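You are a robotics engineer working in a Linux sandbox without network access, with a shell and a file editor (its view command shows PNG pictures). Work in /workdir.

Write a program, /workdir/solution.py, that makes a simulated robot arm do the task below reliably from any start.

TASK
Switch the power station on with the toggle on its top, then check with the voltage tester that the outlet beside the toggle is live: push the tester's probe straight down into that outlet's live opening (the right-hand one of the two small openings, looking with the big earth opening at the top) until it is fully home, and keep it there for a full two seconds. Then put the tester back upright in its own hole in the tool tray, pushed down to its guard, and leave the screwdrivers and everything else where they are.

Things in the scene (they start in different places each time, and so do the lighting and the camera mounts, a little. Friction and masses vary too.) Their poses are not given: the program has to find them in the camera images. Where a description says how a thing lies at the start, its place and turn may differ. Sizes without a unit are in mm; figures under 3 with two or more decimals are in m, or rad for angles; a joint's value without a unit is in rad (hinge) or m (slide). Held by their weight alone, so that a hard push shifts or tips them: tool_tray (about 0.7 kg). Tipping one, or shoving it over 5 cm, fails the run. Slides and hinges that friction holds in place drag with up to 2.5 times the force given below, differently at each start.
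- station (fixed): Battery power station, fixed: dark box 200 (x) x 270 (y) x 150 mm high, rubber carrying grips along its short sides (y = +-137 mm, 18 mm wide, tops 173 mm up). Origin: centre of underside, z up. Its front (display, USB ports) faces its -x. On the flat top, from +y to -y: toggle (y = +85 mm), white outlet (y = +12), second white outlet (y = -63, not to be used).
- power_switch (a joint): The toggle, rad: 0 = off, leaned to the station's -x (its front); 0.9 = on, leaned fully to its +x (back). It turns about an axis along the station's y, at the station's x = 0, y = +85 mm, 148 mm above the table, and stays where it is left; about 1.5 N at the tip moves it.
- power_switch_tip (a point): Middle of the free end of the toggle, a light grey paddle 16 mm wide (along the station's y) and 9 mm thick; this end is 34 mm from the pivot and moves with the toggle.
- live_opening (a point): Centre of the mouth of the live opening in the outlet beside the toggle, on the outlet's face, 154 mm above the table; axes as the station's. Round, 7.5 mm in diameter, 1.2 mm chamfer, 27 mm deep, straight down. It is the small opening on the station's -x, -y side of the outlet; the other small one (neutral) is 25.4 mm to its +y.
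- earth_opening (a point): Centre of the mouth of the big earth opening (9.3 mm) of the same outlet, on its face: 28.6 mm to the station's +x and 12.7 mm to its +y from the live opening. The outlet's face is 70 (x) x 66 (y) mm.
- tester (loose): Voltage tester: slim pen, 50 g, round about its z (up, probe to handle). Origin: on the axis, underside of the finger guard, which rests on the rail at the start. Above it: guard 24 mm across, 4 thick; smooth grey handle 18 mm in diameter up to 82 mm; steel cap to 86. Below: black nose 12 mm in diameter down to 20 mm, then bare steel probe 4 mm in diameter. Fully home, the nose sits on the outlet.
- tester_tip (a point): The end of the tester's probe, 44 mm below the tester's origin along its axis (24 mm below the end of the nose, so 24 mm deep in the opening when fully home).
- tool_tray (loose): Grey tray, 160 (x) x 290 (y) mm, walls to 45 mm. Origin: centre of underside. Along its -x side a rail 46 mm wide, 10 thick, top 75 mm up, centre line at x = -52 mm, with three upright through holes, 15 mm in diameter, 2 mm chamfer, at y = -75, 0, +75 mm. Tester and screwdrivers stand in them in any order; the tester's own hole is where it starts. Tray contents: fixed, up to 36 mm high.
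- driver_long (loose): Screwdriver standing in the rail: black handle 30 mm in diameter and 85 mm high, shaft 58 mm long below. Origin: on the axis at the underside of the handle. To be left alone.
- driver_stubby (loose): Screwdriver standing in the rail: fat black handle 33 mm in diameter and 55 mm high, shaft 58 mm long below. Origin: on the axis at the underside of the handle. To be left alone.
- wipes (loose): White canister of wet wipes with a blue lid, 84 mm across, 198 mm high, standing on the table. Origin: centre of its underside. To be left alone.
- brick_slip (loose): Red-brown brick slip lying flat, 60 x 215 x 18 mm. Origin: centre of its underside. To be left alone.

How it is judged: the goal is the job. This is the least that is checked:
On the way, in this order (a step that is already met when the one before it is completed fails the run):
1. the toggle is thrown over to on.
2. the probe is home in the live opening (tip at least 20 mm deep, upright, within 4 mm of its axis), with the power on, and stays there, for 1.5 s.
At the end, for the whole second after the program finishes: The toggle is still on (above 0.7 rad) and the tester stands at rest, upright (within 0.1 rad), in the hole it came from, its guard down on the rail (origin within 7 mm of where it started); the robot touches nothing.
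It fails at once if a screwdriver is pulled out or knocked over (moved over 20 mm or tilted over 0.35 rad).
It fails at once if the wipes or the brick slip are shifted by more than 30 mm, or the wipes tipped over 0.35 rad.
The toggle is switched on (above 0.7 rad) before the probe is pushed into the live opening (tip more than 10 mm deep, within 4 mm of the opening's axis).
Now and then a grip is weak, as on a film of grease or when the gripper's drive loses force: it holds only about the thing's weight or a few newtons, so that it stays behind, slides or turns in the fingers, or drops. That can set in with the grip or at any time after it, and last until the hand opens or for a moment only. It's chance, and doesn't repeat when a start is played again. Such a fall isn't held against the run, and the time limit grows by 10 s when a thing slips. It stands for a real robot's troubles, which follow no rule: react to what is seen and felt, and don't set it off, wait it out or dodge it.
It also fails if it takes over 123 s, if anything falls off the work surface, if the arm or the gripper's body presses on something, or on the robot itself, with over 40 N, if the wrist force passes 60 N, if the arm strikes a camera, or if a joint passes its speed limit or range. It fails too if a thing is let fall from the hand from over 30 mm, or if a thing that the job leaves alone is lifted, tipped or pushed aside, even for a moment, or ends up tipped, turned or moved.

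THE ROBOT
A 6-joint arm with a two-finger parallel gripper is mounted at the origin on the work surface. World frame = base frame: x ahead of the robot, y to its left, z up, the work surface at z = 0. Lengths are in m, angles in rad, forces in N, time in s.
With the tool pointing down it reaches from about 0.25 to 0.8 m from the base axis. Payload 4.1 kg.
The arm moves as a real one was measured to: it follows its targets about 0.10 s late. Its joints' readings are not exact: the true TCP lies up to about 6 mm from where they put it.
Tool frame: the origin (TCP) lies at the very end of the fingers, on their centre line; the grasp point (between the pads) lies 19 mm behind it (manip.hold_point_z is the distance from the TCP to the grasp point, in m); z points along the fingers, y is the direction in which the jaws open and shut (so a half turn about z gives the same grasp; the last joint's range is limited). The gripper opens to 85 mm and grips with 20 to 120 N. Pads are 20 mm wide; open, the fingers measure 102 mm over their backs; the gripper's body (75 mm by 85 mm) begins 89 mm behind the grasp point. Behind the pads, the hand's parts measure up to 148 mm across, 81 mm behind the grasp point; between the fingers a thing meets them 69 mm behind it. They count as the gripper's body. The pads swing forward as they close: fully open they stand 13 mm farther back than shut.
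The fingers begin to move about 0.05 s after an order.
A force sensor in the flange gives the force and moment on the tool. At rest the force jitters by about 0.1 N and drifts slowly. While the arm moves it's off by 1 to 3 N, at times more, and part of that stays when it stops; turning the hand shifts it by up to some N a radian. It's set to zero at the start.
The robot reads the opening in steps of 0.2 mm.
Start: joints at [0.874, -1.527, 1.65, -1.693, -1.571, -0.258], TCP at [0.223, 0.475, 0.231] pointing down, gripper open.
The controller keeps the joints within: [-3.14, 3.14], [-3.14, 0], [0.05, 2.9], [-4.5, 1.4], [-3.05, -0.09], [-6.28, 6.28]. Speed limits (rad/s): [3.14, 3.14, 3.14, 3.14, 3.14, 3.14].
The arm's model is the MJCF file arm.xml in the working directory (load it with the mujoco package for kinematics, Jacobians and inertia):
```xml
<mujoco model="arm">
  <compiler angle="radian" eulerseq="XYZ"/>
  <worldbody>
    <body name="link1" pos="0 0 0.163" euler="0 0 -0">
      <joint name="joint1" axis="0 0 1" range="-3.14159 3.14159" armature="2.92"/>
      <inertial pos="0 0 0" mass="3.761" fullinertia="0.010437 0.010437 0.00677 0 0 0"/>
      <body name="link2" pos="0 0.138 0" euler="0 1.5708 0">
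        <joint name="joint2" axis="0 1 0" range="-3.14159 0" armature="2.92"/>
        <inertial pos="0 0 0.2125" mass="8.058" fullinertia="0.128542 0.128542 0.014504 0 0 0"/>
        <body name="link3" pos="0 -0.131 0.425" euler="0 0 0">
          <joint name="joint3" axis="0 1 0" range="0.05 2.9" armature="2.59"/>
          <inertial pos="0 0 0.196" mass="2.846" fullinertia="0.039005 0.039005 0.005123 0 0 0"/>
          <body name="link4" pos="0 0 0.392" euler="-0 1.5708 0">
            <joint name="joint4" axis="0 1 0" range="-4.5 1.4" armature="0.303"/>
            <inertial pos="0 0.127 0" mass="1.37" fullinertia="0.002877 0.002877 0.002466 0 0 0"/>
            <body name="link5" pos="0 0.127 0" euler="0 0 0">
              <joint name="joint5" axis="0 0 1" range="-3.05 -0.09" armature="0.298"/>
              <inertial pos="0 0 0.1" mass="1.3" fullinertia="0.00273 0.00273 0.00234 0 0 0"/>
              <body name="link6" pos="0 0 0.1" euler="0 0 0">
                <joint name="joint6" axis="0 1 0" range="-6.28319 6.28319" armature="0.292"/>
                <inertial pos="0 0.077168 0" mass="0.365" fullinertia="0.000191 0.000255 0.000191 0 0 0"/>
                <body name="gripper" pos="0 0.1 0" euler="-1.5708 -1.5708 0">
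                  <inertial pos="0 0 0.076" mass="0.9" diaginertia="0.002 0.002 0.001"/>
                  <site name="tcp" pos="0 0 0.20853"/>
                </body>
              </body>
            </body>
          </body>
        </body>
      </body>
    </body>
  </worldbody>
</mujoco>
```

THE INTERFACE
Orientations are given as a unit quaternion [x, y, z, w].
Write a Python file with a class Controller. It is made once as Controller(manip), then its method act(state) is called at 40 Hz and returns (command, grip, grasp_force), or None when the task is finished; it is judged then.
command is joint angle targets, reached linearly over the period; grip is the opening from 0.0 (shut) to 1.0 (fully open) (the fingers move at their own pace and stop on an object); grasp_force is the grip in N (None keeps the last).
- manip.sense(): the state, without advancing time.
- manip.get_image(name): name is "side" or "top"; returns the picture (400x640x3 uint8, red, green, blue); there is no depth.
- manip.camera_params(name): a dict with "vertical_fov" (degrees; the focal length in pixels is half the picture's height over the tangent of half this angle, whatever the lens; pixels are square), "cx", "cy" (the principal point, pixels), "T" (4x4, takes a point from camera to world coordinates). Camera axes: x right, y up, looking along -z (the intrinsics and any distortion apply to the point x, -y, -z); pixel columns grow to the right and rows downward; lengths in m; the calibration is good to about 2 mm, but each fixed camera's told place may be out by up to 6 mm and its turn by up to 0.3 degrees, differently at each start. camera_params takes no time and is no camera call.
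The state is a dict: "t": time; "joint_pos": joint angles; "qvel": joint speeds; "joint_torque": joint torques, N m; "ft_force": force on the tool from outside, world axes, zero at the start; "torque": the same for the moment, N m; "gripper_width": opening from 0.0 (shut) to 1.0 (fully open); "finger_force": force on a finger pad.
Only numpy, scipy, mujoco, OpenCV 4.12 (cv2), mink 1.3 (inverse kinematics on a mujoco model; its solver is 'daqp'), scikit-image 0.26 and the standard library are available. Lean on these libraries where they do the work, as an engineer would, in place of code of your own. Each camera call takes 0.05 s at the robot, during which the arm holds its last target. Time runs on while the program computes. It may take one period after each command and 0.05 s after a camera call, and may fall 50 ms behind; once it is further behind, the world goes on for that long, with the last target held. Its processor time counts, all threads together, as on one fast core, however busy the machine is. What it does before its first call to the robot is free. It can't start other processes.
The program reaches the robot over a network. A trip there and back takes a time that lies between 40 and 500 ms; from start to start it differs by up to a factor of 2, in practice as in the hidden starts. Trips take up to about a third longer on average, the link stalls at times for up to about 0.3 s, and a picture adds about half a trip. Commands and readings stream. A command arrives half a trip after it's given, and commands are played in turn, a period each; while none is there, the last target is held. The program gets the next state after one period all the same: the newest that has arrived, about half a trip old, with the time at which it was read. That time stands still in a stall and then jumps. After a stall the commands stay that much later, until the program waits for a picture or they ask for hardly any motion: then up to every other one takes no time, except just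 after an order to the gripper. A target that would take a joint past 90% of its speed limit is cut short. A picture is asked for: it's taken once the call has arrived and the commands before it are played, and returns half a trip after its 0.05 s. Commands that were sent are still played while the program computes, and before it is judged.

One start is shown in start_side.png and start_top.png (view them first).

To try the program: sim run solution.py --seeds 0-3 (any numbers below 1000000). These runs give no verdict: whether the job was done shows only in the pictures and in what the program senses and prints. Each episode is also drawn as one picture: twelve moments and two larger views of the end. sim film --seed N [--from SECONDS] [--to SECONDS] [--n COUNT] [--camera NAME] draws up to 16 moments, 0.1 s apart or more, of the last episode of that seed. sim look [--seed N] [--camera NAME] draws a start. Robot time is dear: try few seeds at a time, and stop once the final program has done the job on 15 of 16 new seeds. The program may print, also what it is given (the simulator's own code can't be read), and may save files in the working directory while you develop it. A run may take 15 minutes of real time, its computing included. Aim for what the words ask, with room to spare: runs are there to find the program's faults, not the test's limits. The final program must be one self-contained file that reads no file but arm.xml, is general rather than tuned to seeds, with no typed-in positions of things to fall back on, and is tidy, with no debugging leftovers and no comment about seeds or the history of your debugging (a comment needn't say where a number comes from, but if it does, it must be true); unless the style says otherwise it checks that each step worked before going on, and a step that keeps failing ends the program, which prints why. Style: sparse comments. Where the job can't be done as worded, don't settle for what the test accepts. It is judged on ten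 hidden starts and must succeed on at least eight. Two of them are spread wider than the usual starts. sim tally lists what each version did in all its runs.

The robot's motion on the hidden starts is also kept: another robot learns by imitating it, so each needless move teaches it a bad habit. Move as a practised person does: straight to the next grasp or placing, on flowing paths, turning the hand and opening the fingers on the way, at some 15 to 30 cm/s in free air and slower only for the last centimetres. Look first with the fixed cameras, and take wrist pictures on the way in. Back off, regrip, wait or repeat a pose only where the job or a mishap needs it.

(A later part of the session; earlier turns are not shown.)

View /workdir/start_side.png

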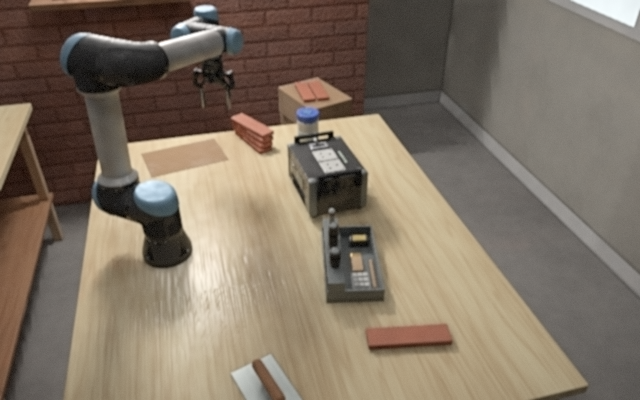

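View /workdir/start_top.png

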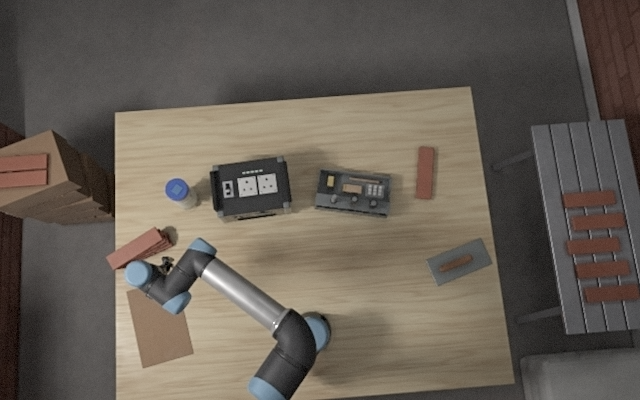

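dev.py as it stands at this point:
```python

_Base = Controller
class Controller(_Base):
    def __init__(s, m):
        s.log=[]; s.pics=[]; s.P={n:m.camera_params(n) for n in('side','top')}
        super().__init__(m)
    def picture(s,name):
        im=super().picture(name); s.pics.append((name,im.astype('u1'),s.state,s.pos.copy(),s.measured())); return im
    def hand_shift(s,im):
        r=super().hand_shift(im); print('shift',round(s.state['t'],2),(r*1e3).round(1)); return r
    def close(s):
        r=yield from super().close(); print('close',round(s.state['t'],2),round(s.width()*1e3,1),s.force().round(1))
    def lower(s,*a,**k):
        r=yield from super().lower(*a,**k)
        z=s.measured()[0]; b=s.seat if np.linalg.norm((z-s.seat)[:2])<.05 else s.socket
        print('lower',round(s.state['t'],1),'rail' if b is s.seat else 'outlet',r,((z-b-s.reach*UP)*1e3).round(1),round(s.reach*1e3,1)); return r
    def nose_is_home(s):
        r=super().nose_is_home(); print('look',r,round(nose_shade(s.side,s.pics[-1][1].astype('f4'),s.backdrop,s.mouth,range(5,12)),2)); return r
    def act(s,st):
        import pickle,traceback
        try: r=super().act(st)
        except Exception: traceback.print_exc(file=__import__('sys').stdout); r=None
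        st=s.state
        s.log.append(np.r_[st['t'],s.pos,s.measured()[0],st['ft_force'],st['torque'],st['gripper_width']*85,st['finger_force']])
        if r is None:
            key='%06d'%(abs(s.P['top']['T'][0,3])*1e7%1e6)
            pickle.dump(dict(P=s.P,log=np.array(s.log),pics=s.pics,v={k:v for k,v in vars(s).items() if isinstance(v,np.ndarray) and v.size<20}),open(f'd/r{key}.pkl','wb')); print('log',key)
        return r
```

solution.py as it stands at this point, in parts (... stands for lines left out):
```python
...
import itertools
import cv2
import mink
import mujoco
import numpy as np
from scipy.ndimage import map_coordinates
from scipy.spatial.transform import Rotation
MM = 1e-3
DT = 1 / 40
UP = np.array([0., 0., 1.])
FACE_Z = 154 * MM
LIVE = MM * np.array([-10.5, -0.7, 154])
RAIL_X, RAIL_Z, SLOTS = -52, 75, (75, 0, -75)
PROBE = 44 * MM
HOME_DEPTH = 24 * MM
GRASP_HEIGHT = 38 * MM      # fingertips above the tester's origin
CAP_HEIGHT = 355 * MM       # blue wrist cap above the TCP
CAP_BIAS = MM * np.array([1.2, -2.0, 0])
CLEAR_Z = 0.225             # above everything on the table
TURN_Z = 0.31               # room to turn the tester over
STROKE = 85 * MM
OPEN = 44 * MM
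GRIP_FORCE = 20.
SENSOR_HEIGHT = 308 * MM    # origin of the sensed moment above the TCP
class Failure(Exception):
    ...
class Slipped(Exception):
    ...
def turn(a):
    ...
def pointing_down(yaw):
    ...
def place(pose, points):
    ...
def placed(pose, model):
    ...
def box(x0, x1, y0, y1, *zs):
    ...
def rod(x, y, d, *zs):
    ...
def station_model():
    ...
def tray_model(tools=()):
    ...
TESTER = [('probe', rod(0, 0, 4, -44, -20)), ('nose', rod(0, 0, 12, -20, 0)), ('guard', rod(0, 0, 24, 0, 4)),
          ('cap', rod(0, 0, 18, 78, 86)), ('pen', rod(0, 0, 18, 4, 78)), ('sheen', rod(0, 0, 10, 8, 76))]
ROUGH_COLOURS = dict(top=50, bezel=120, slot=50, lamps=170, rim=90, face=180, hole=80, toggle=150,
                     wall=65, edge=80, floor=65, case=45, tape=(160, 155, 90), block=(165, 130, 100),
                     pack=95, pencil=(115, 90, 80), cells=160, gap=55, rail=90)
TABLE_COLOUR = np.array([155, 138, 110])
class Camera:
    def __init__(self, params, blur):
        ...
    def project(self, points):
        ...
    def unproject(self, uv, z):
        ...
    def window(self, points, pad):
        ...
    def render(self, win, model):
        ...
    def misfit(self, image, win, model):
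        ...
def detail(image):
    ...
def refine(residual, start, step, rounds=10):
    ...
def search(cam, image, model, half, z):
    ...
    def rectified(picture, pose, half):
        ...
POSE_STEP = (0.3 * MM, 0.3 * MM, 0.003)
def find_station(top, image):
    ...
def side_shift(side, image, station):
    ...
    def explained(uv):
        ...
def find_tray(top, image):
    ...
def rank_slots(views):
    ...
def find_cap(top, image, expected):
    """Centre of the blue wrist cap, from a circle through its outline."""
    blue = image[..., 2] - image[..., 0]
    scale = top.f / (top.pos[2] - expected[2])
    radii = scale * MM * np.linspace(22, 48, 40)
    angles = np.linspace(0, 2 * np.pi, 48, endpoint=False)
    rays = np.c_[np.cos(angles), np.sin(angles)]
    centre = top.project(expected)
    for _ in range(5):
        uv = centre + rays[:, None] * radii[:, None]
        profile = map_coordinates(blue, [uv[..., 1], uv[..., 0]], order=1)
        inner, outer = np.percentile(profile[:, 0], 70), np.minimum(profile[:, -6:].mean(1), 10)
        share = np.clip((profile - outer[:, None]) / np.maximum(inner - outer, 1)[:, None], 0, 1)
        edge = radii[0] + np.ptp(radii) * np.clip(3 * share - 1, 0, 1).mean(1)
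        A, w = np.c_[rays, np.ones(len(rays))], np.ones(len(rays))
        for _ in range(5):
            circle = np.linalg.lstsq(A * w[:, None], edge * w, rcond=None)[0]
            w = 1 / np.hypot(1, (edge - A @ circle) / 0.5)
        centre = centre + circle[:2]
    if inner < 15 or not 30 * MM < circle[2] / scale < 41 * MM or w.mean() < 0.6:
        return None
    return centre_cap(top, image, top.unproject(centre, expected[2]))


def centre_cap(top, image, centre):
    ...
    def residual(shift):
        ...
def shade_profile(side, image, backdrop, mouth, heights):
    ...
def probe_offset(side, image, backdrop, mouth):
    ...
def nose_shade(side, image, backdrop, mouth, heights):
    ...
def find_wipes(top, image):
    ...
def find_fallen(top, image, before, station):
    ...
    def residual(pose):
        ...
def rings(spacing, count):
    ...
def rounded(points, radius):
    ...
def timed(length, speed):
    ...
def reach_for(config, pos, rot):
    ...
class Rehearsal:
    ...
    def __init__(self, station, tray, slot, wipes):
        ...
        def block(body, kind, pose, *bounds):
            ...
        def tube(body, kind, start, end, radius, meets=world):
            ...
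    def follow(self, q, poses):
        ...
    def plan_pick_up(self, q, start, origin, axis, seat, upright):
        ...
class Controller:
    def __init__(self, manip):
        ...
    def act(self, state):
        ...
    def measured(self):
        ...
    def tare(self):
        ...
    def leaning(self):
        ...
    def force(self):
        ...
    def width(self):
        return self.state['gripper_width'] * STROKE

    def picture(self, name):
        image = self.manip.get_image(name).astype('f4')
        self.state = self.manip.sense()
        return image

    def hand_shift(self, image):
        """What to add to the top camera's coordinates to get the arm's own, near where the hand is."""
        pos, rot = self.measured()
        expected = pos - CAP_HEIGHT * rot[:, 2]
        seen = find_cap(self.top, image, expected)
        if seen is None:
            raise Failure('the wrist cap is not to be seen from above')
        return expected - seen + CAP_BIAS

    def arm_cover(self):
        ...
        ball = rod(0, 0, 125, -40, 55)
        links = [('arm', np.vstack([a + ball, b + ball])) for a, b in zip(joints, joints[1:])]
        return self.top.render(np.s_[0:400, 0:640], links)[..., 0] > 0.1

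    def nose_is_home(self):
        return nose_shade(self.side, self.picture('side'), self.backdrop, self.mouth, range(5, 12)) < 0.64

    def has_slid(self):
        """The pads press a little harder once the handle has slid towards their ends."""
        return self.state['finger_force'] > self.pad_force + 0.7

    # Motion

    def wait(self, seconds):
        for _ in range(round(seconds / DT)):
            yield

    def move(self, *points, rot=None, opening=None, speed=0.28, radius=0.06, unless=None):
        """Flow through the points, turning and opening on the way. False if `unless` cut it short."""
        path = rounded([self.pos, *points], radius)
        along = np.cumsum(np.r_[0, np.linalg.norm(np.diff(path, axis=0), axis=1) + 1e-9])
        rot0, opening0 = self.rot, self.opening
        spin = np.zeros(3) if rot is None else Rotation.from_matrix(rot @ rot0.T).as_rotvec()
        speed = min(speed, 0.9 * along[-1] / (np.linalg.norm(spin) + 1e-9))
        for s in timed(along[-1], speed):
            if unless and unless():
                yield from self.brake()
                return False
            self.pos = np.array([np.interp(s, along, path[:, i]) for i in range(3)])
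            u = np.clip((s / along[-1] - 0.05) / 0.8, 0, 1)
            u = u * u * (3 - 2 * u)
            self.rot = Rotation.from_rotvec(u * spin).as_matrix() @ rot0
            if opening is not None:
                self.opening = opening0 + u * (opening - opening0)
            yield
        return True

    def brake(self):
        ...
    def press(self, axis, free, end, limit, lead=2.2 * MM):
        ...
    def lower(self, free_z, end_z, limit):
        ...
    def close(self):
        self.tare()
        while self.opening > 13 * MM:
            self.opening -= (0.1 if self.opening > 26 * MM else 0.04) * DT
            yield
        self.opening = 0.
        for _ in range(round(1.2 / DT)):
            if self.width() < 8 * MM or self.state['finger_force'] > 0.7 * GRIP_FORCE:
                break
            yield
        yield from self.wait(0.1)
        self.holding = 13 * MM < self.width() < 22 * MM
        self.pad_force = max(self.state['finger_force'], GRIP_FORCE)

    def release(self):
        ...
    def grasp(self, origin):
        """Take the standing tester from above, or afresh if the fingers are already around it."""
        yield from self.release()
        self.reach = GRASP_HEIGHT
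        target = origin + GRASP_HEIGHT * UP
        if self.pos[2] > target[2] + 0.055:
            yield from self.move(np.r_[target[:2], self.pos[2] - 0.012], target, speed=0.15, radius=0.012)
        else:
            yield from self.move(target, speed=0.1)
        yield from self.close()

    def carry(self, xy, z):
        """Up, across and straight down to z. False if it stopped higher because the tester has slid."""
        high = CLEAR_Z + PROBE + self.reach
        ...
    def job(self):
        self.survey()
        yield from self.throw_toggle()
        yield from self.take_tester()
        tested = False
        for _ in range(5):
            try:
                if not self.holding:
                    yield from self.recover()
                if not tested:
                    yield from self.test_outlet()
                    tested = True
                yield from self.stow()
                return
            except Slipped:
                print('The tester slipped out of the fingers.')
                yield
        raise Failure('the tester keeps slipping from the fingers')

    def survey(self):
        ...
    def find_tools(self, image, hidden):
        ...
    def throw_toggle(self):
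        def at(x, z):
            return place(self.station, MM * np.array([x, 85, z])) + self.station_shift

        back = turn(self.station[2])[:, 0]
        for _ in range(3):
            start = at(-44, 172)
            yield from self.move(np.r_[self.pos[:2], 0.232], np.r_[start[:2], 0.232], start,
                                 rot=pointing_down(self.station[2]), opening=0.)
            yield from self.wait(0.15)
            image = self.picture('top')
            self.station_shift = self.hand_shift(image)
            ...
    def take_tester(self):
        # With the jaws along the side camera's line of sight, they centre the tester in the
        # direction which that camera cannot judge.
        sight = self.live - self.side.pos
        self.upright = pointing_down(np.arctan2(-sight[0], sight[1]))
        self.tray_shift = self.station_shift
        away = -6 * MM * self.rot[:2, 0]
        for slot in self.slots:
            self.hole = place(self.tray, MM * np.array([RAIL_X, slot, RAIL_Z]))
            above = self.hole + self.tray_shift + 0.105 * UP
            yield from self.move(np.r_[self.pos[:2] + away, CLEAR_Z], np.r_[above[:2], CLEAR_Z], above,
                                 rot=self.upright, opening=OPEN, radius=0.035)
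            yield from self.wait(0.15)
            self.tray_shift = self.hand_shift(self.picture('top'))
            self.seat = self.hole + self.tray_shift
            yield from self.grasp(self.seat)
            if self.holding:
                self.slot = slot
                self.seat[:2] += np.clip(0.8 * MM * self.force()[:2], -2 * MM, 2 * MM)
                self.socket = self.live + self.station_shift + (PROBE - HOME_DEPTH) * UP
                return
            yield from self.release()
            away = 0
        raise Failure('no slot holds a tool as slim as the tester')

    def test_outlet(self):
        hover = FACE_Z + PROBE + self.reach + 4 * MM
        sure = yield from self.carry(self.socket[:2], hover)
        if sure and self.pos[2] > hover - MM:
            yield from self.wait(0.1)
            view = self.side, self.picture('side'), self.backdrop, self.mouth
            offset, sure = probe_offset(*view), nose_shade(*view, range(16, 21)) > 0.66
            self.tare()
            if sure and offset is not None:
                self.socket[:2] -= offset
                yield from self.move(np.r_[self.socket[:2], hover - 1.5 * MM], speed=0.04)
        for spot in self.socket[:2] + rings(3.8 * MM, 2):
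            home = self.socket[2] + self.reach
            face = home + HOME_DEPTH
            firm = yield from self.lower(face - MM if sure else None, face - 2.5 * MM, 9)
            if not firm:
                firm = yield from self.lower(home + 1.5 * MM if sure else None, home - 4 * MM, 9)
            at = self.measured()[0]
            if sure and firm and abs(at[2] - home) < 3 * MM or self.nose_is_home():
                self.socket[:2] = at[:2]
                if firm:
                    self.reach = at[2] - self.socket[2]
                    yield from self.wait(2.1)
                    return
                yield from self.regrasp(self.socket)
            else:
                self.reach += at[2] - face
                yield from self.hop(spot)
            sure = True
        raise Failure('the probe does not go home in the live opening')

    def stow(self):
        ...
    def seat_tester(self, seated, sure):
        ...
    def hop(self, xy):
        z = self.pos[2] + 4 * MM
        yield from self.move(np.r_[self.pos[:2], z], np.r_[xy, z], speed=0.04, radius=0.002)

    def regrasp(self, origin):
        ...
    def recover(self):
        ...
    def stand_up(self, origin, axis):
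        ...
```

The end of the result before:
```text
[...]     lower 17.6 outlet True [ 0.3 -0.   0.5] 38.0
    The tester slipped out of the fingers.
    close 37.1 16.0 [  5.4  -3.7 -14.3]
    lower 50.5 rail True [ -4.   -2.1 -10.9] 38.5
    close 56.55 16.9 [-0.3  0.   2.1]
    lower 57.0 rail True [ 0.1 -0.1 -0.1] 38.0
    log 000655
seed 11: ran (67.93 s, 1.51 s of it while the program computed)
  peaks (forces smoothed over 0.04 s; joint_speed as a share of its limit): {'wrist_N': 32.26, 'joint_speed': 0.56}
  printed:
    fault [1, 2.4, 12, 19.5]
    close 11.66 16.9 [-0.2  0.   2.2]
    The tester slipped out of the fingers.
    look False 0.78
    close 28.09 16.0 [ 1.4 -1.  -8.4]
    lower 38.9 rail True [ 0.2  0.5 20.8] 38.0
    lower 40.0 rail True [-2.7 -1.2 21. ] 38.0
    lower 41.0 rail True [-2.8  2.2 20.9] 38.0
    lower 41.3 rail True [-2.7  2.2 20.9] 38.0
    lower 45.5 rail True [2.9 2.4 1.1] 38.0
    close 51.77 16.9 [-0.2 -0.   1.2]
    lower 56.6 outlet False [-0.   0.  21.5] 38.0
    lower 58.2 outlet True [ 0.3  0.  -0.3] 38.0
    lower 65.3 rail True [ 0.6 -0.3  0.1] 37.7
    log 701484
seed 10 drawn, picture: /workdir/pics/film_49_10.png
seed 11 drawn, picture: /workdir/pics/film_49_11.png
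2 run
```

```bash
cd /workdir; cp solution.py old.py; python - <<'E'
s=open('solution.py').read()
def rep(a,b):
    global s
    assert s.count(a)==1,a
    s=s.replace(a,b)
rep("    blue = image[..., 2] - image[..., 0]\n","    blue = image[..., 1:].min(2) - image[..., 0]\n")
rep(".mean(1), 10)",".mean(1), 5)");rep("if inner < 15 or","if inner < 8 or")
rep("""        yield from self.move(np.r_[self.pos[:2], z], np.r_[xy, z], speed=0.04, radius=0.002)
""","""        yield from self.move(np.r_[self.pos[:2], z], np.r_[xy, z], speed=0.04, radius=0.002)
        yield from self.until(lambda: np.linalg.norm(self.measured()[0] - self.pos) < MM)
""")
rep("""    def move(self""","""    def until(self, done):
        for _ in range(round(1.2 / DT)):
            if done():
                return
            yield

    def move(self""")
rep("""        for _ in range(round(1.2 / DT)):
            if self.width() < 8 * MM or self.state['finger_force'] > 0.7 * GRIP_FORCE:
                break
            yield
""","""        yield from self.until(lambda: self.width() < 8 * MM or not self.grip_is_slack())
""")
rep("    def has_slid","""    def grip_is_slack(self):
        return self.state['finger_force'] < 0.7 * GRIP_FORCE

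    def has_slid""")
rep("""            yield from self.move(target, speed=0.1)
        yield from self.close()
""","""            yield from self.move(target, speed=0.1)
        yield from self.close()
        if self.holding and self.grip_is_slack():
            yield from self.release()
            yield from self.close()
""")
rep("""                    yield from self.wait(2.1)
                    return
""","""                    yield from self.hold()
                    return
""")
rep("    def stow","""    def hold(self):
        yield from self.wait(0.9)
        load = self.force()[2]
        yield from self.wait(1.2)
        if self.grip_is_slack() or load > 4 and self.force()[2] < load / 2:
            yield from self.regrasp(self.socket)

    def stow""")
rep("""slipped out of the fingers.')
                yield
""","""slipped out of the fingers.')
""")
rep("""                yield from self.stow()
""","""                yield from self.stow()
                print('Done: toggle on, probe held home, tester back in its hole.')
""")
rep("def hand_shift(self, image):","def hand_shift(self, image, last=None):")
rep("""        if seen is None:
            raise Failure('the wrist cap is not to be seen from above')
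        return expected - seen + CAP_BIAS""","""        if seen is None and last is None:
            raise Failure('the wrist cap is not to be seen from above')
        return last if seen is None else expected - seen + CAP_BIAS""")
rep("self.hand_shift(image)","self.hand_shift(image, self.station_shift)")
rep("self.hand_shift(self.picture('top'))","self.hand_shift(self.picture('top'), self.tray_shift)")
open('solution.py','w').write(s)
E
sed -i 's/def hand_shift(s,im):/def hand_shift(s,*im):/; s/super().hand_shift(im)/super().hand_shift(*im)/' dev.py
cat > t14.py <<'E'
import pickle,glob,old
from solution import *
for f in sorted(glob.glob('d/r[0-9]*.pkl')):
    D=pickle.load(open(f,'rb'));top=Camera(D['P']['top'],.55);o=[]
    for n,im,st,pos,(p,R) in D['pics']:
        if n=='top':
            im=im.astype('f4');e=p+.355*UP;a=old.find_cap(top,im,e)
            o.append([None if b is None else float((np.linalg.norm(a-b)*1e3).round(1)) for b in (find_cap(top,im,e+d) for d in(np.zeros(3),a-e+[.014,.012,0],a-e-[.012,.014,0]))])
    print(f,o)
E
python t14.py; cat solution.py
```

```text
d/r000655.pkl [[0.0, 0.0, 0.0], [0.0, 0.0, 0.0], [0.0, 0.0, 0.0], [0.0, 0.0, 0.0]]
d/r009418.pkl [[0.0, 0.0, 0.0], [0.0, 0.0, 0.0], [0.1, 0.1, 0.1], [0.0, 0.0, 0.0]]
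d/r613932.pkl [[0.0, 0.0, 0.0], [0.0, 0.0, 0.0], [0.0, 0.0, 0.0], [0.0, 0.0, 0.0]]
d/r622979.pkl [[0.0, 0.0, 0.0], [0.2, 0.2, 0.2], [0.0, 0.0, 0.0], [0.2, 0.2, 0.2]]
d/r648460.pkl [[0.1, 0.1, 0.1], [0.0, 0.0, 0.0], [0.1, 0.1, 0.1], [0.0, 0.0, 0.0]]
d/r701484.pkl [[0.0, 0.0, 0.0], [0.0, 0.0, 0.0], [0.0, 0.0, 0.0], [0.0, 0.0, 0.0]]
d/r735527.pkl [[0.0, 0.0, 0.0], [0.0, 0.0, 0.0], [0.0, 0.0, 0.0], [0.0, 0.0, 0.0]]
d/r735647.pkl [[0.0, 0.0, 0.0], [0.0, 0.0, 0.0], [0.1, 0.1, 0.1], [0.6, 0.6, 0.6]]
d/r740675.pkl [[0.0, 0.0, 0.0], [0.0, 0.0, 0.0], [0.1, 0.1, 0.1], [0.0, 0.0, 0.0]]
d/r806928.pkl [[0.1, 0.1, 0.1], [0.0, 0.0, 0.0], [0.8, 0.8, 0.8], [0.0, 0.0, 0.0]]
d/r876459.pkl [[0.0, 0.0, 0.0], [0.0, 0.0, 0.0], [0.2, 0.2, 0.2], [0.0, 0.0, 0.0]]
d/r936141.pkl [[0.0, 0.1, 0.0], [0.0, 0.0, 0.0], [0.0, 0.0, 0.0]]
"""Switch the power station on, probe its live opening with the tester, put the tester back."""
import itertools

import cv2
import mink
import mujoco
import numpy as np
from scipy.ndimage import map_coordinates
from scipy.spatial.transform import Rotation

MM = 1e-3
DT = 1 / 40
UP = np.array([0., 0., 1.])

FACE_Z = 154 * MM
LIVE = MM * np.array([-10.5, -0.7, 154])
RAIL_X, RAIL_Z, SLOTS = -52, 75, (75, 0, -75)
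PROBE = 44 * MM
HOME_DEPTH = 24 * MM
GRASP_HEIGHT = 38 * MM      # fingertips above the tester's origin
CAP_HEIGHT = 355 * MM       # blue wrist cap above the TCP
CAP_BIAS = MM * np.array([1.2, -2.0, 0])
CLEAR_Z = 0.225             # above everything on the table
TURN_Z = 0.31               # room to turn the tester over
STROKE = 85 * MM
OPEN = 44 * MM
GRIP_FORCE = 20.
SENSOR_HEIGHT = 308 * MM    # origin of the sensed moment above the TCP


class Failure(Exception):
    pass


class Slipped(Exception):
    pass


def turn(a):
    c, s = np.cos(a), np.sin(a)
    return np.array([[c, -s, 0], [s, c, 0], [0, 0, 1.]])


def pointing_down(yaw):
    return turn(yaw) @ np.diag([1., -1., -1.])


def place(pose, points):
    return np.asarray(points) @ turn(pose[2]).T + [pose[0], pose[1], 0]


def placed(pose, model):
    return [(name, place(pose, points)) for name, points in model]


# A model is a list of (colour name, corners of a convex part), back to front. Sizes in mm.

def box(x0, x1, y0, y1, *zs):
    return MM * np.array([(x, y, z) for x in (x0, x1) for y in (y0, y1) for z in zs], float)


def rod(x, y, d, *zs):
    a = np.arange(12) * np.pi / 6
    return MM * np.vstack([np.c_[x + d / 2 * np.cos(a), y + d / 2 * np.sin(a), np.full(12, z)] for z in zs])


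def station_model():
    parts = [('top', box(-100, 100, -135, 135, 150)), ('bezel', box(-32, 32, 65, 105, 152)),
             ('slot', box(-21, 21, 77, 93, 152)), ('lamps', box(50, 58, -52, 27, 151))]
    for y in (12, -63):
        parts += [('rim', box(-38, 38, y - 36, y + 36, 153)), ('face', box(-35, 35, y - 33, y + 33, 154))]
        parts += [('hole', rod(-10.5 + dx, y + dy, d, 154))
                  for dx, dy, d in ((0, -12.7, 8.5), (0, 12.7, 8.5), (28.6, 0, 10.3))]
    return parts + [('toggle', np.vstack([box(-6, 2, 77, 93, 152), box(-19, -11, 77, 93, 178)]))]


def tray_model(tools=()):
    parts = [('wall', box(-80, 80, -145, 145, 0, 45)), ('edge', box(-80, 80, -145, 145, 45)),
             ('floor', box(-75.5, 75.5, -140.5, 140.5, 45)), ('case', box(4, 66, 78, 113, 25)),
             ('tape', box(13.5, 56.5, 83, 107.4, 36)), ('block', box(4.5, 34.2, -32.6, 42.8, 19)),
             ('pack', box(-7, 48, -121.7, -47.6, 24)), ('pencil', box(56, 64.4, -98.7, 19, 18))]
    parts += [('cells', box(0.6, 42.9, y - 6.5, y + 6.5, 32)) for y in (-64.6, -84.6, -104.6)]
    parts += [('gap', box(-75, -29, -144, 144, 45, 75)), ('rail', box(-75, -29, -144, 144, 75))]
    for y, tool in zip(SLOTS, tools):
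        if tool == 'tester':
            parts += [('guard', rod(RAIL_X, y, 24, 75, 79)), ('pen', rod(RAIL_X, y, 18, 79, 157)),
                      ('cap', rod(RAIL_X, y, 16, 161))]
        else:
            d, top = (29, 160) if tool == 'long' else (32, 130)
            parts += [('handle', np.vstack([rod(RAIL_X, y, 20, 75), rod(RAIL_X, y, d, 110, top - 3)])),
                      ('end', rod(RAIL_X, y, 0.64 * d, top))]
    return parts


TESTER = [('probe', rod(0, 0, 4, -44, -20)), ('nose', rod(0, 0, 12, -20, 0)), ('guard', rod(0, 0, 24, 0, 4)),
          ('cap', rod(0, 0, 18, 78, 86)), ('pen', rod(0, 0, 18, 4, 78)), ('sheen', rod(0, 0, 10, 8, 76))]

ROUGH_COLOURS = dict(top=50, bezel=120, slot=50, lamps=170, rim=90, face=180, hole=80, toggle=150,
                     wall=65, edge=80, floor=65, case=45, tape=(160, 155, 90), block=(165, 130, 100),
                     pack=95, pencil=(115, 90, 80), cells=160, gap=55, rail=90)
TABLE_COLOUR = np.array([155, 138, 110])


class Camera:
    def __init__(self, params, blur):
        self.R, self.pos = params['T'][:3, :3], params['T'][:3, 3]
        self.f = 200 / np.tan(np.radians(params['vertical_fov']) / 2)
        self.centre = np.array([params['cx'], params['cy']])
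        self.blur = blur

    def project(self, points):
        c = (np.asarray(points) - self.pos) @ self.R
        return self.centre + self.f * c[..., :2] * [1, -1] / -c[..., 2:]

    def unproject(self, uv, z):
        ray = self.R @ np.r_[(uv - self.centre) / self.f * [1, -1], -1]
        return self.pos + ray * (z - self.pos[2]) / ray[2]

    def window(self, points, pad):
        uv = self.project(points)
        lo = np.maximum(uv.min(0) - pad, 0).astype(int)
        hi = np.minimum(uv.max(0) + pad + 1, (640, 400)).astype(int)
        return np.s_[lo[1]:hi[1], lo[0]:hi[0]]

    def render(self, win, model):
        """Share of each pixel of the window that each colour name covers."""
        h, w = win[0].stop - win[0].start, win[1].stop - win[1].start
        names = list(dict.fromkeys(name for name, _ in model))
        out = np.zeros((len(names), h, w), 'f4')
        for name, points in model:
            hull = cv2.convexHull((self.project(points) - (win[1].start, win[0].start)).astype('f4'))[:, 0]
            lo = np.maximum(hull.min(0) - 1, 0).astype(int)
            hi = np.minimum(hull.max(0) + 2, (w, h)).astype(int)
            if (hi <= lo).any():
                continue
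            edge = np.roll(hull, -1, 0) - hull
            edge /= np.linalg.norm(edge, axis=1)[:, None] + 1e-9
            u, v = (np.arange(2 * a, 2 * b, dtype='f4') / 2 - 0.25 for a, b in zip(lo, hi))
            inside = ((edge[:, :1] * (v - hull[:, 1:]))[:, :, None]
                      - (edge[:, 1:] * (u - hull[:, :1]))[:, None, :]).min(0)
            alpha = cv2.resize(np.clip(2 * inside + 0.5, 0, 1), tuple(hi - lo), interpolation=cv2.INTER_AREA)
            patch = out[:, lo[1]:hi[1], lo[0]:hi[0]]
            patch *= 1 - alpha
            patch[names.index(name)] += alpha
        return np.dstack([cv2.GaussianBlur(layer, (0, 0), self.blur) for layer in out])

    def misfit(self, image, win, model):
        """What is left of the image's fine detail after the best colouring of the model."""
        cover, seen = detail(self.render(win, model)), detail(image[win])
        A, b = cover.reshape(-1, cover.shape[2]), seen.reshape(-1, 3)
        colours = np.linalg.solve(A.T @ A + 1e-3 * np.eye(A.shape[1]), A.T @ b)
        return seen - cover @ colours


def detail(image):
    return image - cv2.GaussianBlur(image, (0, 0), 2.5).reshape(image.shape)


def refine(residual, start, step, rounds=10):
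    """Robust Gauss-Newton with differences wide enough for rendered pictures."""
    x, step = np.array(start, float), np.array(step)
    for _ in range(rounds):
        r = residual(x).ravel()
        J = np.stack([residual(x + d).ravel() - r for d in np.diag(step)], 1)
        w = 1 / (1 + (r / (2 * r.std())) ** 2)
        dx = np.linalg.solve(J.T @ (J * w[:, None]) + 1e-3 * np.eye(len(x)), -J.T @ (w * r))
        x += dx * step
        if abs(dx).max() < 0.15:
            break
    return x


def search(cam, image, model, half, z):
    """Best match of a model within the arm's reach: (score, pose)."""
    cell = 5 * MM

    def rectified(picture, pose, half):
        x, y = np.meshgrid(*(np.arange(-h, h + cell / 2, cell) for h in half), indexing='ij')
        uv = cam.project(place(pose, np.dstack([x, y, np.full_like(x, z)])))
        return cv2.remap(picture, uv.astype('f4'), None, cv2.INTER_LINEAR, borderMode=cv2.BORDER_REPLICATE)

    middle = np.array([0.55, 0, 0])
    win = cam.window(place(middle, box(-150, 150, -200, 200, 0, 150)), 0)
    colours = np.array([np.broadcast_to(ROUGH_COLOURS[n], 3) for n in dict.fromkeys(n for n, _ in model)])
    drawn = np.zeros_like(image)
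    drawn[win] = TABLE_COLOUR + cam.render(win, placed(middle, model)) @ (colours - TABLE_COLOUR)
    template = rectified(drawn, middle, half)
    best = (-1, None)
    for yaw in np.radians(np.arange(-84, 85, 6)):
        pose = middle + [0, 0, yaw]
        extent = np.ceil(abs(turn(yaw)[:2, :2]) @ (0.4, 0.65) / cell) * cell
        scores = cv2.matchTemplate(rectified(image, pose, extent), template, cv2.TM_CCOEFF_NORMED)
        _, score, _, (col, row) = cv2.minMaxLoc(scores)
        if score > best[0]:
            best = (score, place(pose, np.r_[cell * np.array([row, col]) + half - extent, 0]) + [0, 0, yaw])
    return best


POSE_STEP = (0.3 * MM, 0.3 * MM, 0.003)


def find_station(top, image):
    model = station_model()
    score, pose = search(top, image, model, (0.075, 0.12), FACE_Z)
    if score < 0.6:
        raise Failure('the power station is not to be seen')
    win = top.window(place(pose, box(-45, 62, -105, 110, 154)), 2)
    return refine(lambda p: top.misfit(image, win, placed(p, model)), pose, POSE_STEP, 20)


def side_shift(side, image, station):
    """Where the side camera puts the station, less where the top camera does."""
    model = station_model()
    faces = place(station, box(-44, 44, -104, 54, 154))
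    win = side.window(faces, 0)
    cover = detail(side.render(win, placed(station, model)))
    basis = np.linalg.qr(cover.reshape(-1, cover.shape[2]))[0]

    def explained(uv):
        seen = detail(np.roll(image[..., 1], (-uv[1], -uv[0]), (0, 1))[win]).ravel()
        return np.linalg.norm(seen @ basis) / np.linalg.norm(seen)

    uv = max(itertools.product(range(-7, 8), repeat=2), key=explained)
    shift = side.unproject(side.project(faces[0]) + uv, FACE_Z) - faces[0]
    win = side.window(faces + shift, 1)
    shift = refine(lambda s: side.misfit(image, win, placed(station + np.r_[s, 0], model)), shift[:2], POSE_STEP[:2])
    return np.r_[shift, 0]


def find_tray(top, image):
    model = tray_model()
    score, pose = search(top, image, model, (0.095, 0.16), 0.04)
    if score < 0.45:
        return None
    win = top.window(place(pose, box(-80, 80, -145, 145, 0, 75)), 3)
    return refine(lambda p: top.misfit(image, win, placed(p, model)), pose, POSE_STEP, 25)


def rank_slots(views):
    """The rail's slots, the tester's likeliest first, judged from (camera, image, tray poses) views."""
    orders = list(itertools.permutations(('tester', 'long', 'stubby')))
    cost = np.zeros(len(orders))
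    for cam, image, poses in views:
        win = cam.window(place(poses[0], box(-72, -32, -95, 95, 75, 165)), 2)
        mask = cam.render(win, placed(poses[0], [('tool', rod(RAIL_X, y, 38, 75, 163)) for y in SLOTS]))
        cost += [np.log(min(np.sum(mask * cam.misfit(image, win, placed(p, tray_model(order))) ** 2)
                            for p in poses)) for order in orders]
    return list(dict.fromkeys(SLOTS[orders[i].index('tester')] for i in cost.argsort()))


def find_cap(top, image, expected):
    """Centre of the blue wrist cap, from a circle through its outline."""
    blue = image[..., 1:].min(2) - image[..., 0]
    scale = top.f / (top.pos[2] - expected[2])
    radii = scale * MM * np.linspace(22, 48, 40)
    angles = np.linspace(0, 2 * np.pi, 48, endpoint=False)
    rays = np.c_[np.cos(angles), np.sin(angles)]
    centre = top.project(expected)
    for _ in range(5):
        uv = centre + rays[:, None] * radii[:, None]
        profile = map_coordinates(blue, [uv[..., 1], uv[..., 0]], order=1)
        inner, outer = np.percentile(profile[:, 0], 70), np.minimum(profile[:, -6:].mean(1), 5)
        share = np.clip((profile - outer[:, None]) / np.maximum(inner - outer, 1)[:, None], 0, 1)
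        edge = radii[0] + np.ptp(radii) * np.clip(3 * share - 1, 0, 1).mean(1)
        A, w = np.c_[rays, np.ones(len(rays))], np.ones(len(rays))
        for _ in range(5):
            circle = np.linalg.lstsq(A * w[:, None], edge * w, rcond=None)[0]
            w = 1 / np.hypot(1, (edge - A @ circle) / 0.5)
        centre = centre + circle[:2]
    if inner < 8 or not 30 * MM < circle[2] / scale < 41 * MM or w.mean() < 0.6:
        return None
    return centre_cap(top, image, top.unproject(centre, expected[2]))


def centre_cap(top, image, centre):
    """Refine the cap's centre on the shading of its bevel, which does not depend on the background."""
    flat = 26 * MM
    r, a = MM * np.linspace(20, 33, 14), np.arange(48)[:, None] * np.pi / 24
    surface = np.dstack([r * np.cos(a), r * np.sin(a), -0.5 * np.maximum(r - flat, 0) + 0 * a])
    bevel = np.logaddexp(0, (r - flat) / (0.8 * MM))
    shades = [np.cos(k * a) * bevel for k in range(4)] + [np.sin(k * a) * bevel for k in (1, 2, 3)]
    basis = np.linalg.qr(np.dstack([np.ones_like(shades[0])] + shades).reshape(-1, 8))[0]
    win = top.window(centre + surface.reshape(-1, 3), 6)
    grey = cv2.cvtColor(image[win], cv2.COLOR_RGB2GRAY)

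    def residual(shift):
        uv = top.project(centre + np.r_[shift, 0] + surface).reshape(-1, 2) - (win[1].start, win[0].start)
        seen = map_coordinates(grey, uv.T[::-1])
        return seen - basis @ (basis.T @ seen)

    return centre + np.r_[np.clip(refine(residual, (0, 0), (0.2 * MM, 0.2 * MM), 20), -6 * MM, 6 * MM), 0]


def shade_profile(side, image, backdrop, mouth, heights):
    """Brightness above an opening as a share of the bare outlet's, every 0.5 mm across the line of sight."""
    across = np.cross(mouth - side.pos, UP)
    across /= np.linalg.norm(across)
    offsets = MM * np.linspace(-22, 22, 89)
    points = mouth + offsets[:, None, None] * across + MM * np.array(heights)[:, None] * UP
    win = side.window(points.reshape(-1, 3), 6)
    uv = side.project(points) - (win[1].start, win[0].start)
    now, before = (map_coordinates(im[win].mean(2), [uv[..., 1], uv[..., 0]]).mean(1) for im in (image, backdrop))
    return offsets[:, None] * across, now / before


def probe_offset(side, image, backdrop, mouth):
    """Sideways offset of the hovering probe, a thin dark line on the white outlet; None if not seen."""
    offsets, shade = shade_profile(side, image, backdrop, mouth, range(7, 19))
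    dip = (shade[:-20] + shade[20:]) / 2 - shade[10:-10]
    return offsets[10 + dip.argmax(), :2] if dip.max() > 0.04 else None
< truncated lines 323-595 >
....interp(s, along, path[:, i]) for i in range(3)])
            u = np.clip((s / along[-1] - 0.05) / 0.8, 0, 1)
            u = u * u * (3 - 2 * u)
            self.rot = Rotation.from_rotvec(u * spin).as_matrix() @ rot0
            if opening is not None:
                self.opening = opening0 + u * (opening - opening0)
            yield
        return True

    def brake(self):
        v = self.velocity
        for share in np.linspace(1, 0, 2 + int(np.linalg.norm(v) / (2 * DT)))[1:]:
            self.pos = self.pos + share * v * DT
            yield

    def press(self, axis, free, end, limit, lead=2.2 * MM):
        """Advance along an axis until the force passes the limit (True) or the arm passes `end` (False).
        Past `free` the target stays within `lead` of the arm, which bounds the force however late
        the readings are. A held tester gives way sideways."""
        v = 0.
        for _ in range(round(25 / DT)):
            at, force = self.measured()[0] @ axis, self.force()
            if -force @ axis > limit + (np.linalg.norm(force[:2]) if self.holding else 0):
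                self.pos = self.pos - axis * max(self.pos @ axis - at - 0.3 * MM, 0)
                return True
            if at > end:
                return False
            v = min(v + 0.3 * DT, np.clip(15 * (max(at + lead, free) - self.pos @ axis), 0, 0.03))
            self.pos = self.pos + axis * v * DT
            if self.holding:
                side = force[:2] - np.clip(force[:2], -0.3, 0.3)
                self.pos[:2] += np.clip(0.45 * MM * side, -2.5 * MM, 2.5 * MM) * DT
            yield
        return True

    def lower(self, free_z, end_z, limit):
        """Press down; with no height known to be free (None), feel all the way."""
        if free_z is None:
            return (yield from self.press(-UP, -np.inf, -end_z, limit, lead=3 * MM))
        return (yield from self.press(-UP, -free_z, -end_z, limit))

    def close(self):
        self.tare()
        while self.opening > 13 * MM:
            self.opening -= (0.1 if self.opening > 26 * MM else 0.04) * DT
            yield
        self.opening = 0.
        yield from self.until(lambda: self.width() < 8 * MM or not self.grip_is_slack())
        yield from self.wait(0.1)
        self.holding = 13 * MM < self.width() < 22 * MM
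        self.pad_force = max(self.state['finger_force'], GRIP_FORCE)

    def release(self):
        self.holding = False
        self.opening = self.opening or max(self.width(), 14 * MM)
        while self.opening < OPEN:
            self.opening = min(self.opening + (0.04 if self.opening < 20 * MM else 0.15) * DT, OPEN)
            yield

    def grasp(self, origin):
        """Take the standing tester from above, or afresh if the fingers are already around it."""
        yield from self.release()
        self.reach = GRASP_HEIGHT
        target = origin + GRASP_HEIGHT * UP
        if self.pos[2] > target[2] + 0.055:
            yield from self.move(np.r_[target[:2], self.pos[2] - 0.012], target, speed=0.15, radius=0.012)
        else:
            yield from self.move(target, speed=0.1)
        yield from self.close()
        if self.holding and self.grip_is_slack():
            yield from self.release()
            yield from self.close()

    def carry(self, xy, z):
        """Up, across and straight down to z. False if it stopped higher because the tester has slid."""
        high = CLEAR_Z + PROBE + self.reach
        self.tare()
        if np.linalg.norm(self.pos[:2] - xy) < 6 * MM:
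            return True
        if (yield from self.move(np.r_[self.pos[:2], high], np.r_[xy, high], np.r_[xy, z], radius=0.035,
                                 unless=lambda: self.velocity[2] < -0.01 and self.has_slid())):
            return True
        yield from self.move(np.r_[xy, z + 0.042], speed=0.15)
        return False

    # The job

    def job(self):
        self.survey()
        yield from self.throw_toggle()
        yield from self.take_tester()
        tested = False
        for _ in range(5):
            try:
                if not self.holding:
                    yield from self.recover()
                if not tested:
                    yield from self.test_outlet()
                    tested = True
                yield from self.stow()
                print('Done: toggle on, probe held home, tester back in its hole.')
                return
            except Slipped:
                print('The tester slipped out of the fingers.')
        raise Failure('the tester keeps slipping from the fingers')

    def survey(self):
        self.overview = self.picture('top')
        self.hidden = self.arm_cover()
        self.station_shift = self.hand_shift(self.overview)
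        self.backdrop = self.picture('side')
        self.station = find_station(self.top, self.overview)
        self.side_shift = side_shift(self.side, self.backdrop, self.station)
        self.live = place(self.station, LIVE)
        self.mouth = self.live + self.side_shift
        self.slots = self.find_tools(self.overview, self.hidden)

    def find_tools(self, image, hidden):
        """Rank the rail's slots; None unless the tray is in clear view."""
        self.tray = find_tray(self.top, image)
        if self.tray is None:
            return None
        uv = self.top.project(place(self.tray, np.vstack([rod(RAIL_X, y, 36, RAIL_Z) for y in SLOTS]))).astype(int)
        if hidden[uv[:, 1], uv[:, 0]].any():
            return None
        poses = [self.tray + self.side_shift + [x * MM, y * MM, 0] for x in (0, -2, 2) for y in (0, -4, 4)]
        return rank_slots([(self.top, image, [self.tray]), (self.side, self.backdrop, poses)])

    def throw_toggle(self):
        def at(x, z):
            return place(self.station, MM * np.array([x, 85, z])) + self.station_shift

        back = turn(self.station[2])[:, 0]
        for _ in range(3):
            start = at(-44, 172)
            yield from self.move(np.r_[self.pos[:2], 0.232], np.r_[start[:2], 0.232], start,
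                                 rot=pointing_down(self.station[2]), opening=0.)
            yield from self.wait(0.15)
            image = self.picture('top')
            self.station_shift = self.hand_shift(image, self.station_shift)
            if self.slots is None:
                self.slots = self.find_tools(np.where(self.hidden[..., None], image, self.overview),
                                             self.hidden & self.arm_cover())
            if self.slots is None:
                raise Failure('the tool tray is not to be seen')
            self.tare()
            # The fingers rise with the paddle's edge as it comes upright; a level push would jam on it.
            yield from self.move(at(-31, 166), at(-22, 172), at(-14, 173), at(-7.5, 173), speed=0.045, radius=0.004)
            stopped = yield from self.press(back, at(-6, 173) @ back, at(3, 173) @ back, 11)
            if stopped and (self.measured()[0] - at(-11, 173)) @ back > 0:
                return
            self.pos = self.pos - 2 * MM * back
        raise Failure('the toggle does not reach its end stop')

    def take_tester(self):
        # With the jaws along the side camera's line of sight, they centre the tester in the
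        # direction which that camera cannot judge.
        sight = self.live - self.side.pos
        self.upright = pointing_down(np.arctan2(-sight[0], sight[1]))
        self.tray_shift = self.station_shift
        away = -6 * MM * self.rot[:2, 0]
        for slot in self.slots:
            self.hole = place(self.tray, MM * np.array([RAIL_X, slot, RAIL_Z]))
            above = self.hole + self.tray_shift + 0.105 * UP
            yield from self.move(np.r_[self.pos[:2] + away, CLEAR_Z], np.r_[above[:2], CLEAR_Z], above,
                                 rot=self.upright, opening=OPEN, radius=0.035)
            yield from self.wait(0.15)
            self.tray_shift = self.hand_shift(self.picture('top'), self.tray_shift)
            self.seat = self.hole + self.tray_shift
            yield from self.grasp(self.seat)
            if self.holding:
                self.slot = slot
                self.seat[:2] += np.clip(0.8 * MM * self.force()[:2], -2 * MM, 2 * MM)
                self.socket = self.live + self.station_shift + (PROBE - HOME_DEPTH) * UP
                return
            yield from self.release()
            away = 0
        raise Failure('no slot holds a tool as slim as the tester')

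    def test_outlet(self):
        hover = FACE_Z + PROBE + self.reach + 4 * MM
        sure = yield from self.carry(self.socket[:2], hover)
        if sure and self.pos[2] > hover - MM:
            yield from self.wait(0.1)
            view = self.side, self.picture('side'), self.backdrop, self.mouth
            offset, sure = probe_offset(*view), nose_shade(*view, range(16, 21)) > 0.66
            self.tare()
            if sure and offset is not None:
                self.socket[:2] -= offset
                yield from self.move(np.r_[self.socket[:2], hover - 1.5 * MM], speed=0.04)
        for spot in self.socket[:2] + rings(3.8 * MM, 2):
            home = self.socket[2] + self.reach
            face = home + HOME_DEPTH
            firm = yield from self.lower(face - MM if sure else None, face - 2.5 * MM, 9)
            if not firm:
                firm = yield from self.lower(home + 1.5 * MM if sure else None, home - 4 * MM, 9)
            at = self.measured()[0]
            if sure and firm and abs(at[2] - home) < 3 * MM or self.nose_is_home():
                self.socket[:2] = at[:2]
                if firm:
                    self.reach = at[2] - self.socket[2]
                    yield from self.hold()
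                    return
                yield from self.regrasp(self.socket)
            else:
                self.reach += at[2] - face
                yield from self.hop(spot)
            sure = True
        raise Failure('the probe does not go home in the live opening')

    def hold(self):
        yield from self.wait(0.9)
        load = self.force()[2]
        yield from self.wait(1.2)
        if self.grip_is_slack() or load > 4 and self.force()[2] < load / 2:
            yield from self.regrasp(self.socket)

    def stow(self):
        sure = yield from self.carry(self.seat[:2], self.seat[2] + self.reach + 23 * MM)
        for _ in range(3):
            if (yield from self.seat_tester(self.seat + self.reach * UP, sure)):
                yield from self.release()
                yield from self.move(self.pos + 0.08 * UP)
                return
            yield from self.regrasp(self.seat)
            sure = True
        raise Failure('the tester does not seat in its hole')

    def seat_tester(self, seated, sure):
        """Lower the tester into its hole. True if the guard met the rail with the TCP at `seated`."""
        wide, fine = [seated[:2] + offset for offset in rings(7.5 * MM, 1)], None
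        while True:
            firm = yield from self.lower(seated[2] + 1.5 * MM if sure else None, seated[2] - 6 * MM, 6)
            short = self.measured()[0][2] - seated[2]
            on_tip, on_nose = short > 36 * MM, 16 * MM < short <= 36 * MM
            if on_tip and not wide:
                raise Failure('the probe does not find the hole in the rail')
            if on_nose and fine is None:
                fine = [self.pos[:2] + offset for offset in rings(3.5 * MM, 1)]
            if not (on_tip or on_nose and fine):
                return firm and abs(short) < 3 * MM
            yield from self.hop((wide if on_tip else fine).pop())
            sure = False

    def hop(self, xy):
        z = self.pos[2] + 4 * MM
        yield from self.move(np.r_[self.pos[:2], z], np.r_[xy, z], speed=0.04, radius=0.002)
        yield from self.until(lambda: np.linalg.norm(self.measured()[0] - self.pos) < MM)

    def regrasp(self, origin):
        yield from self.grasp(origin)
        if not self.holding:
            raise Slipped()

    def recover(self):
        """Take the tester again from wherever it is."""
        lost = self.measured()[0]
        yield from self.brake()
        for origin, near in ((self.seat, 0.02), (self.socket, 0.06)):
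            if not self.leaning() and np.linalg.norm((lost - origin)[:2]) < near:
                z = max(self.pos[2], origin[2] + 0.105)
                yield from self.move(np.r_[self.pos[:2], z], np.r_[origin[:2], z], opening=OPEN, radius=0.01)
                if origin is self.seat or self.nose_is_home():
                    yield from self.grasp(origin)
                if self.holding:
                    return
        yield from self.move(np.r_[self.pos[:2], TURN_Z])
        yield from self.move(np.r_[self.rest[0][:2], TURN_Z], self.rest[0], rot=self.rest[1], opening=STROKE)
        yield from self.wait(0.3)
        fallen = find_fallen(self.top, self.picture('top'), self.overview, self.station)
        if fallen:
            yield from self.stand_up(*fallen)
        yield from self.move(np.r_[self.seat[:2], TURN_Z], rot=self.upright, opening=OPEN)
        yield from self.grasp(self.seat)
        if not self.holding:
            raise Slipped() if fallen else Failure('the tester is nowhere to be seen')

    def stand_up(self, origin, axis):
        """Pick up the lying tester with the hand leaning and leave it standing in its hole."""
        shift = (self.station_shift + self.tray_shift) / 2
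        origin = origin + shift
        scene = Rehearsal(self.station + shift, self.tray + shift, self.slot, find_wipes(self.top, self.overview))
        plan = scene.plan_pick_up(self.commanded.q, (self.pos, self.rot), origin, axis, self.seat, self.upright)
        if plan is None:
            raise Failure('the tester has fallen where the hand cannot get at it')
        (pick, rot), put_rot = plan
        yield from self.move(np.r_[pick[:2], TURN_Z], rot=rot, opening=36 * MM)
        yield from self.move(pick + 0.006 * UP, speed=0.15)
        yield from self.wait(0.6)
        self.tare()
        yield from self.press(-UP, -np.inf, 0.025 - pick[2], 4, lead=1.4 * MM)
        yield from self.move(self.pos + 3 * MM * UP)
        # The fingers' lowest corner has touched what the tester lies on.
        origin[2] = self.pos[2] - 3 * MM - 11 * MM * abs(rot[2, 0]) + 12 * MM
        yield from self.close()
        lift = np.r_[self.pos[:2], TURN_Z]
        if not self.holding:
            yield from self.release()
            raise Slipped()
        seated = self.seat + put_rot @ rot.T @ (self.pos - origin)
        yield from self.move(lift, speed=0.2)
        yield from self.move(np.r_[seated[:2], TURN_Z], rot=put_rot, speed=0.2)
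        yield from self.move(seated + (PROBE + 0.012) * UP, speed=0.2)
        yield from self.wait(0.6)
        self.tare()
        yield from self.seat_tester(seated, sure=False)
        yield from self.release()
        back = self.pos - 0.06 * put_rot[:, 2]
        yield from self.move(back, np.r_[back[:2], TURN_Z], speed=0.2, radius=0.015)
```

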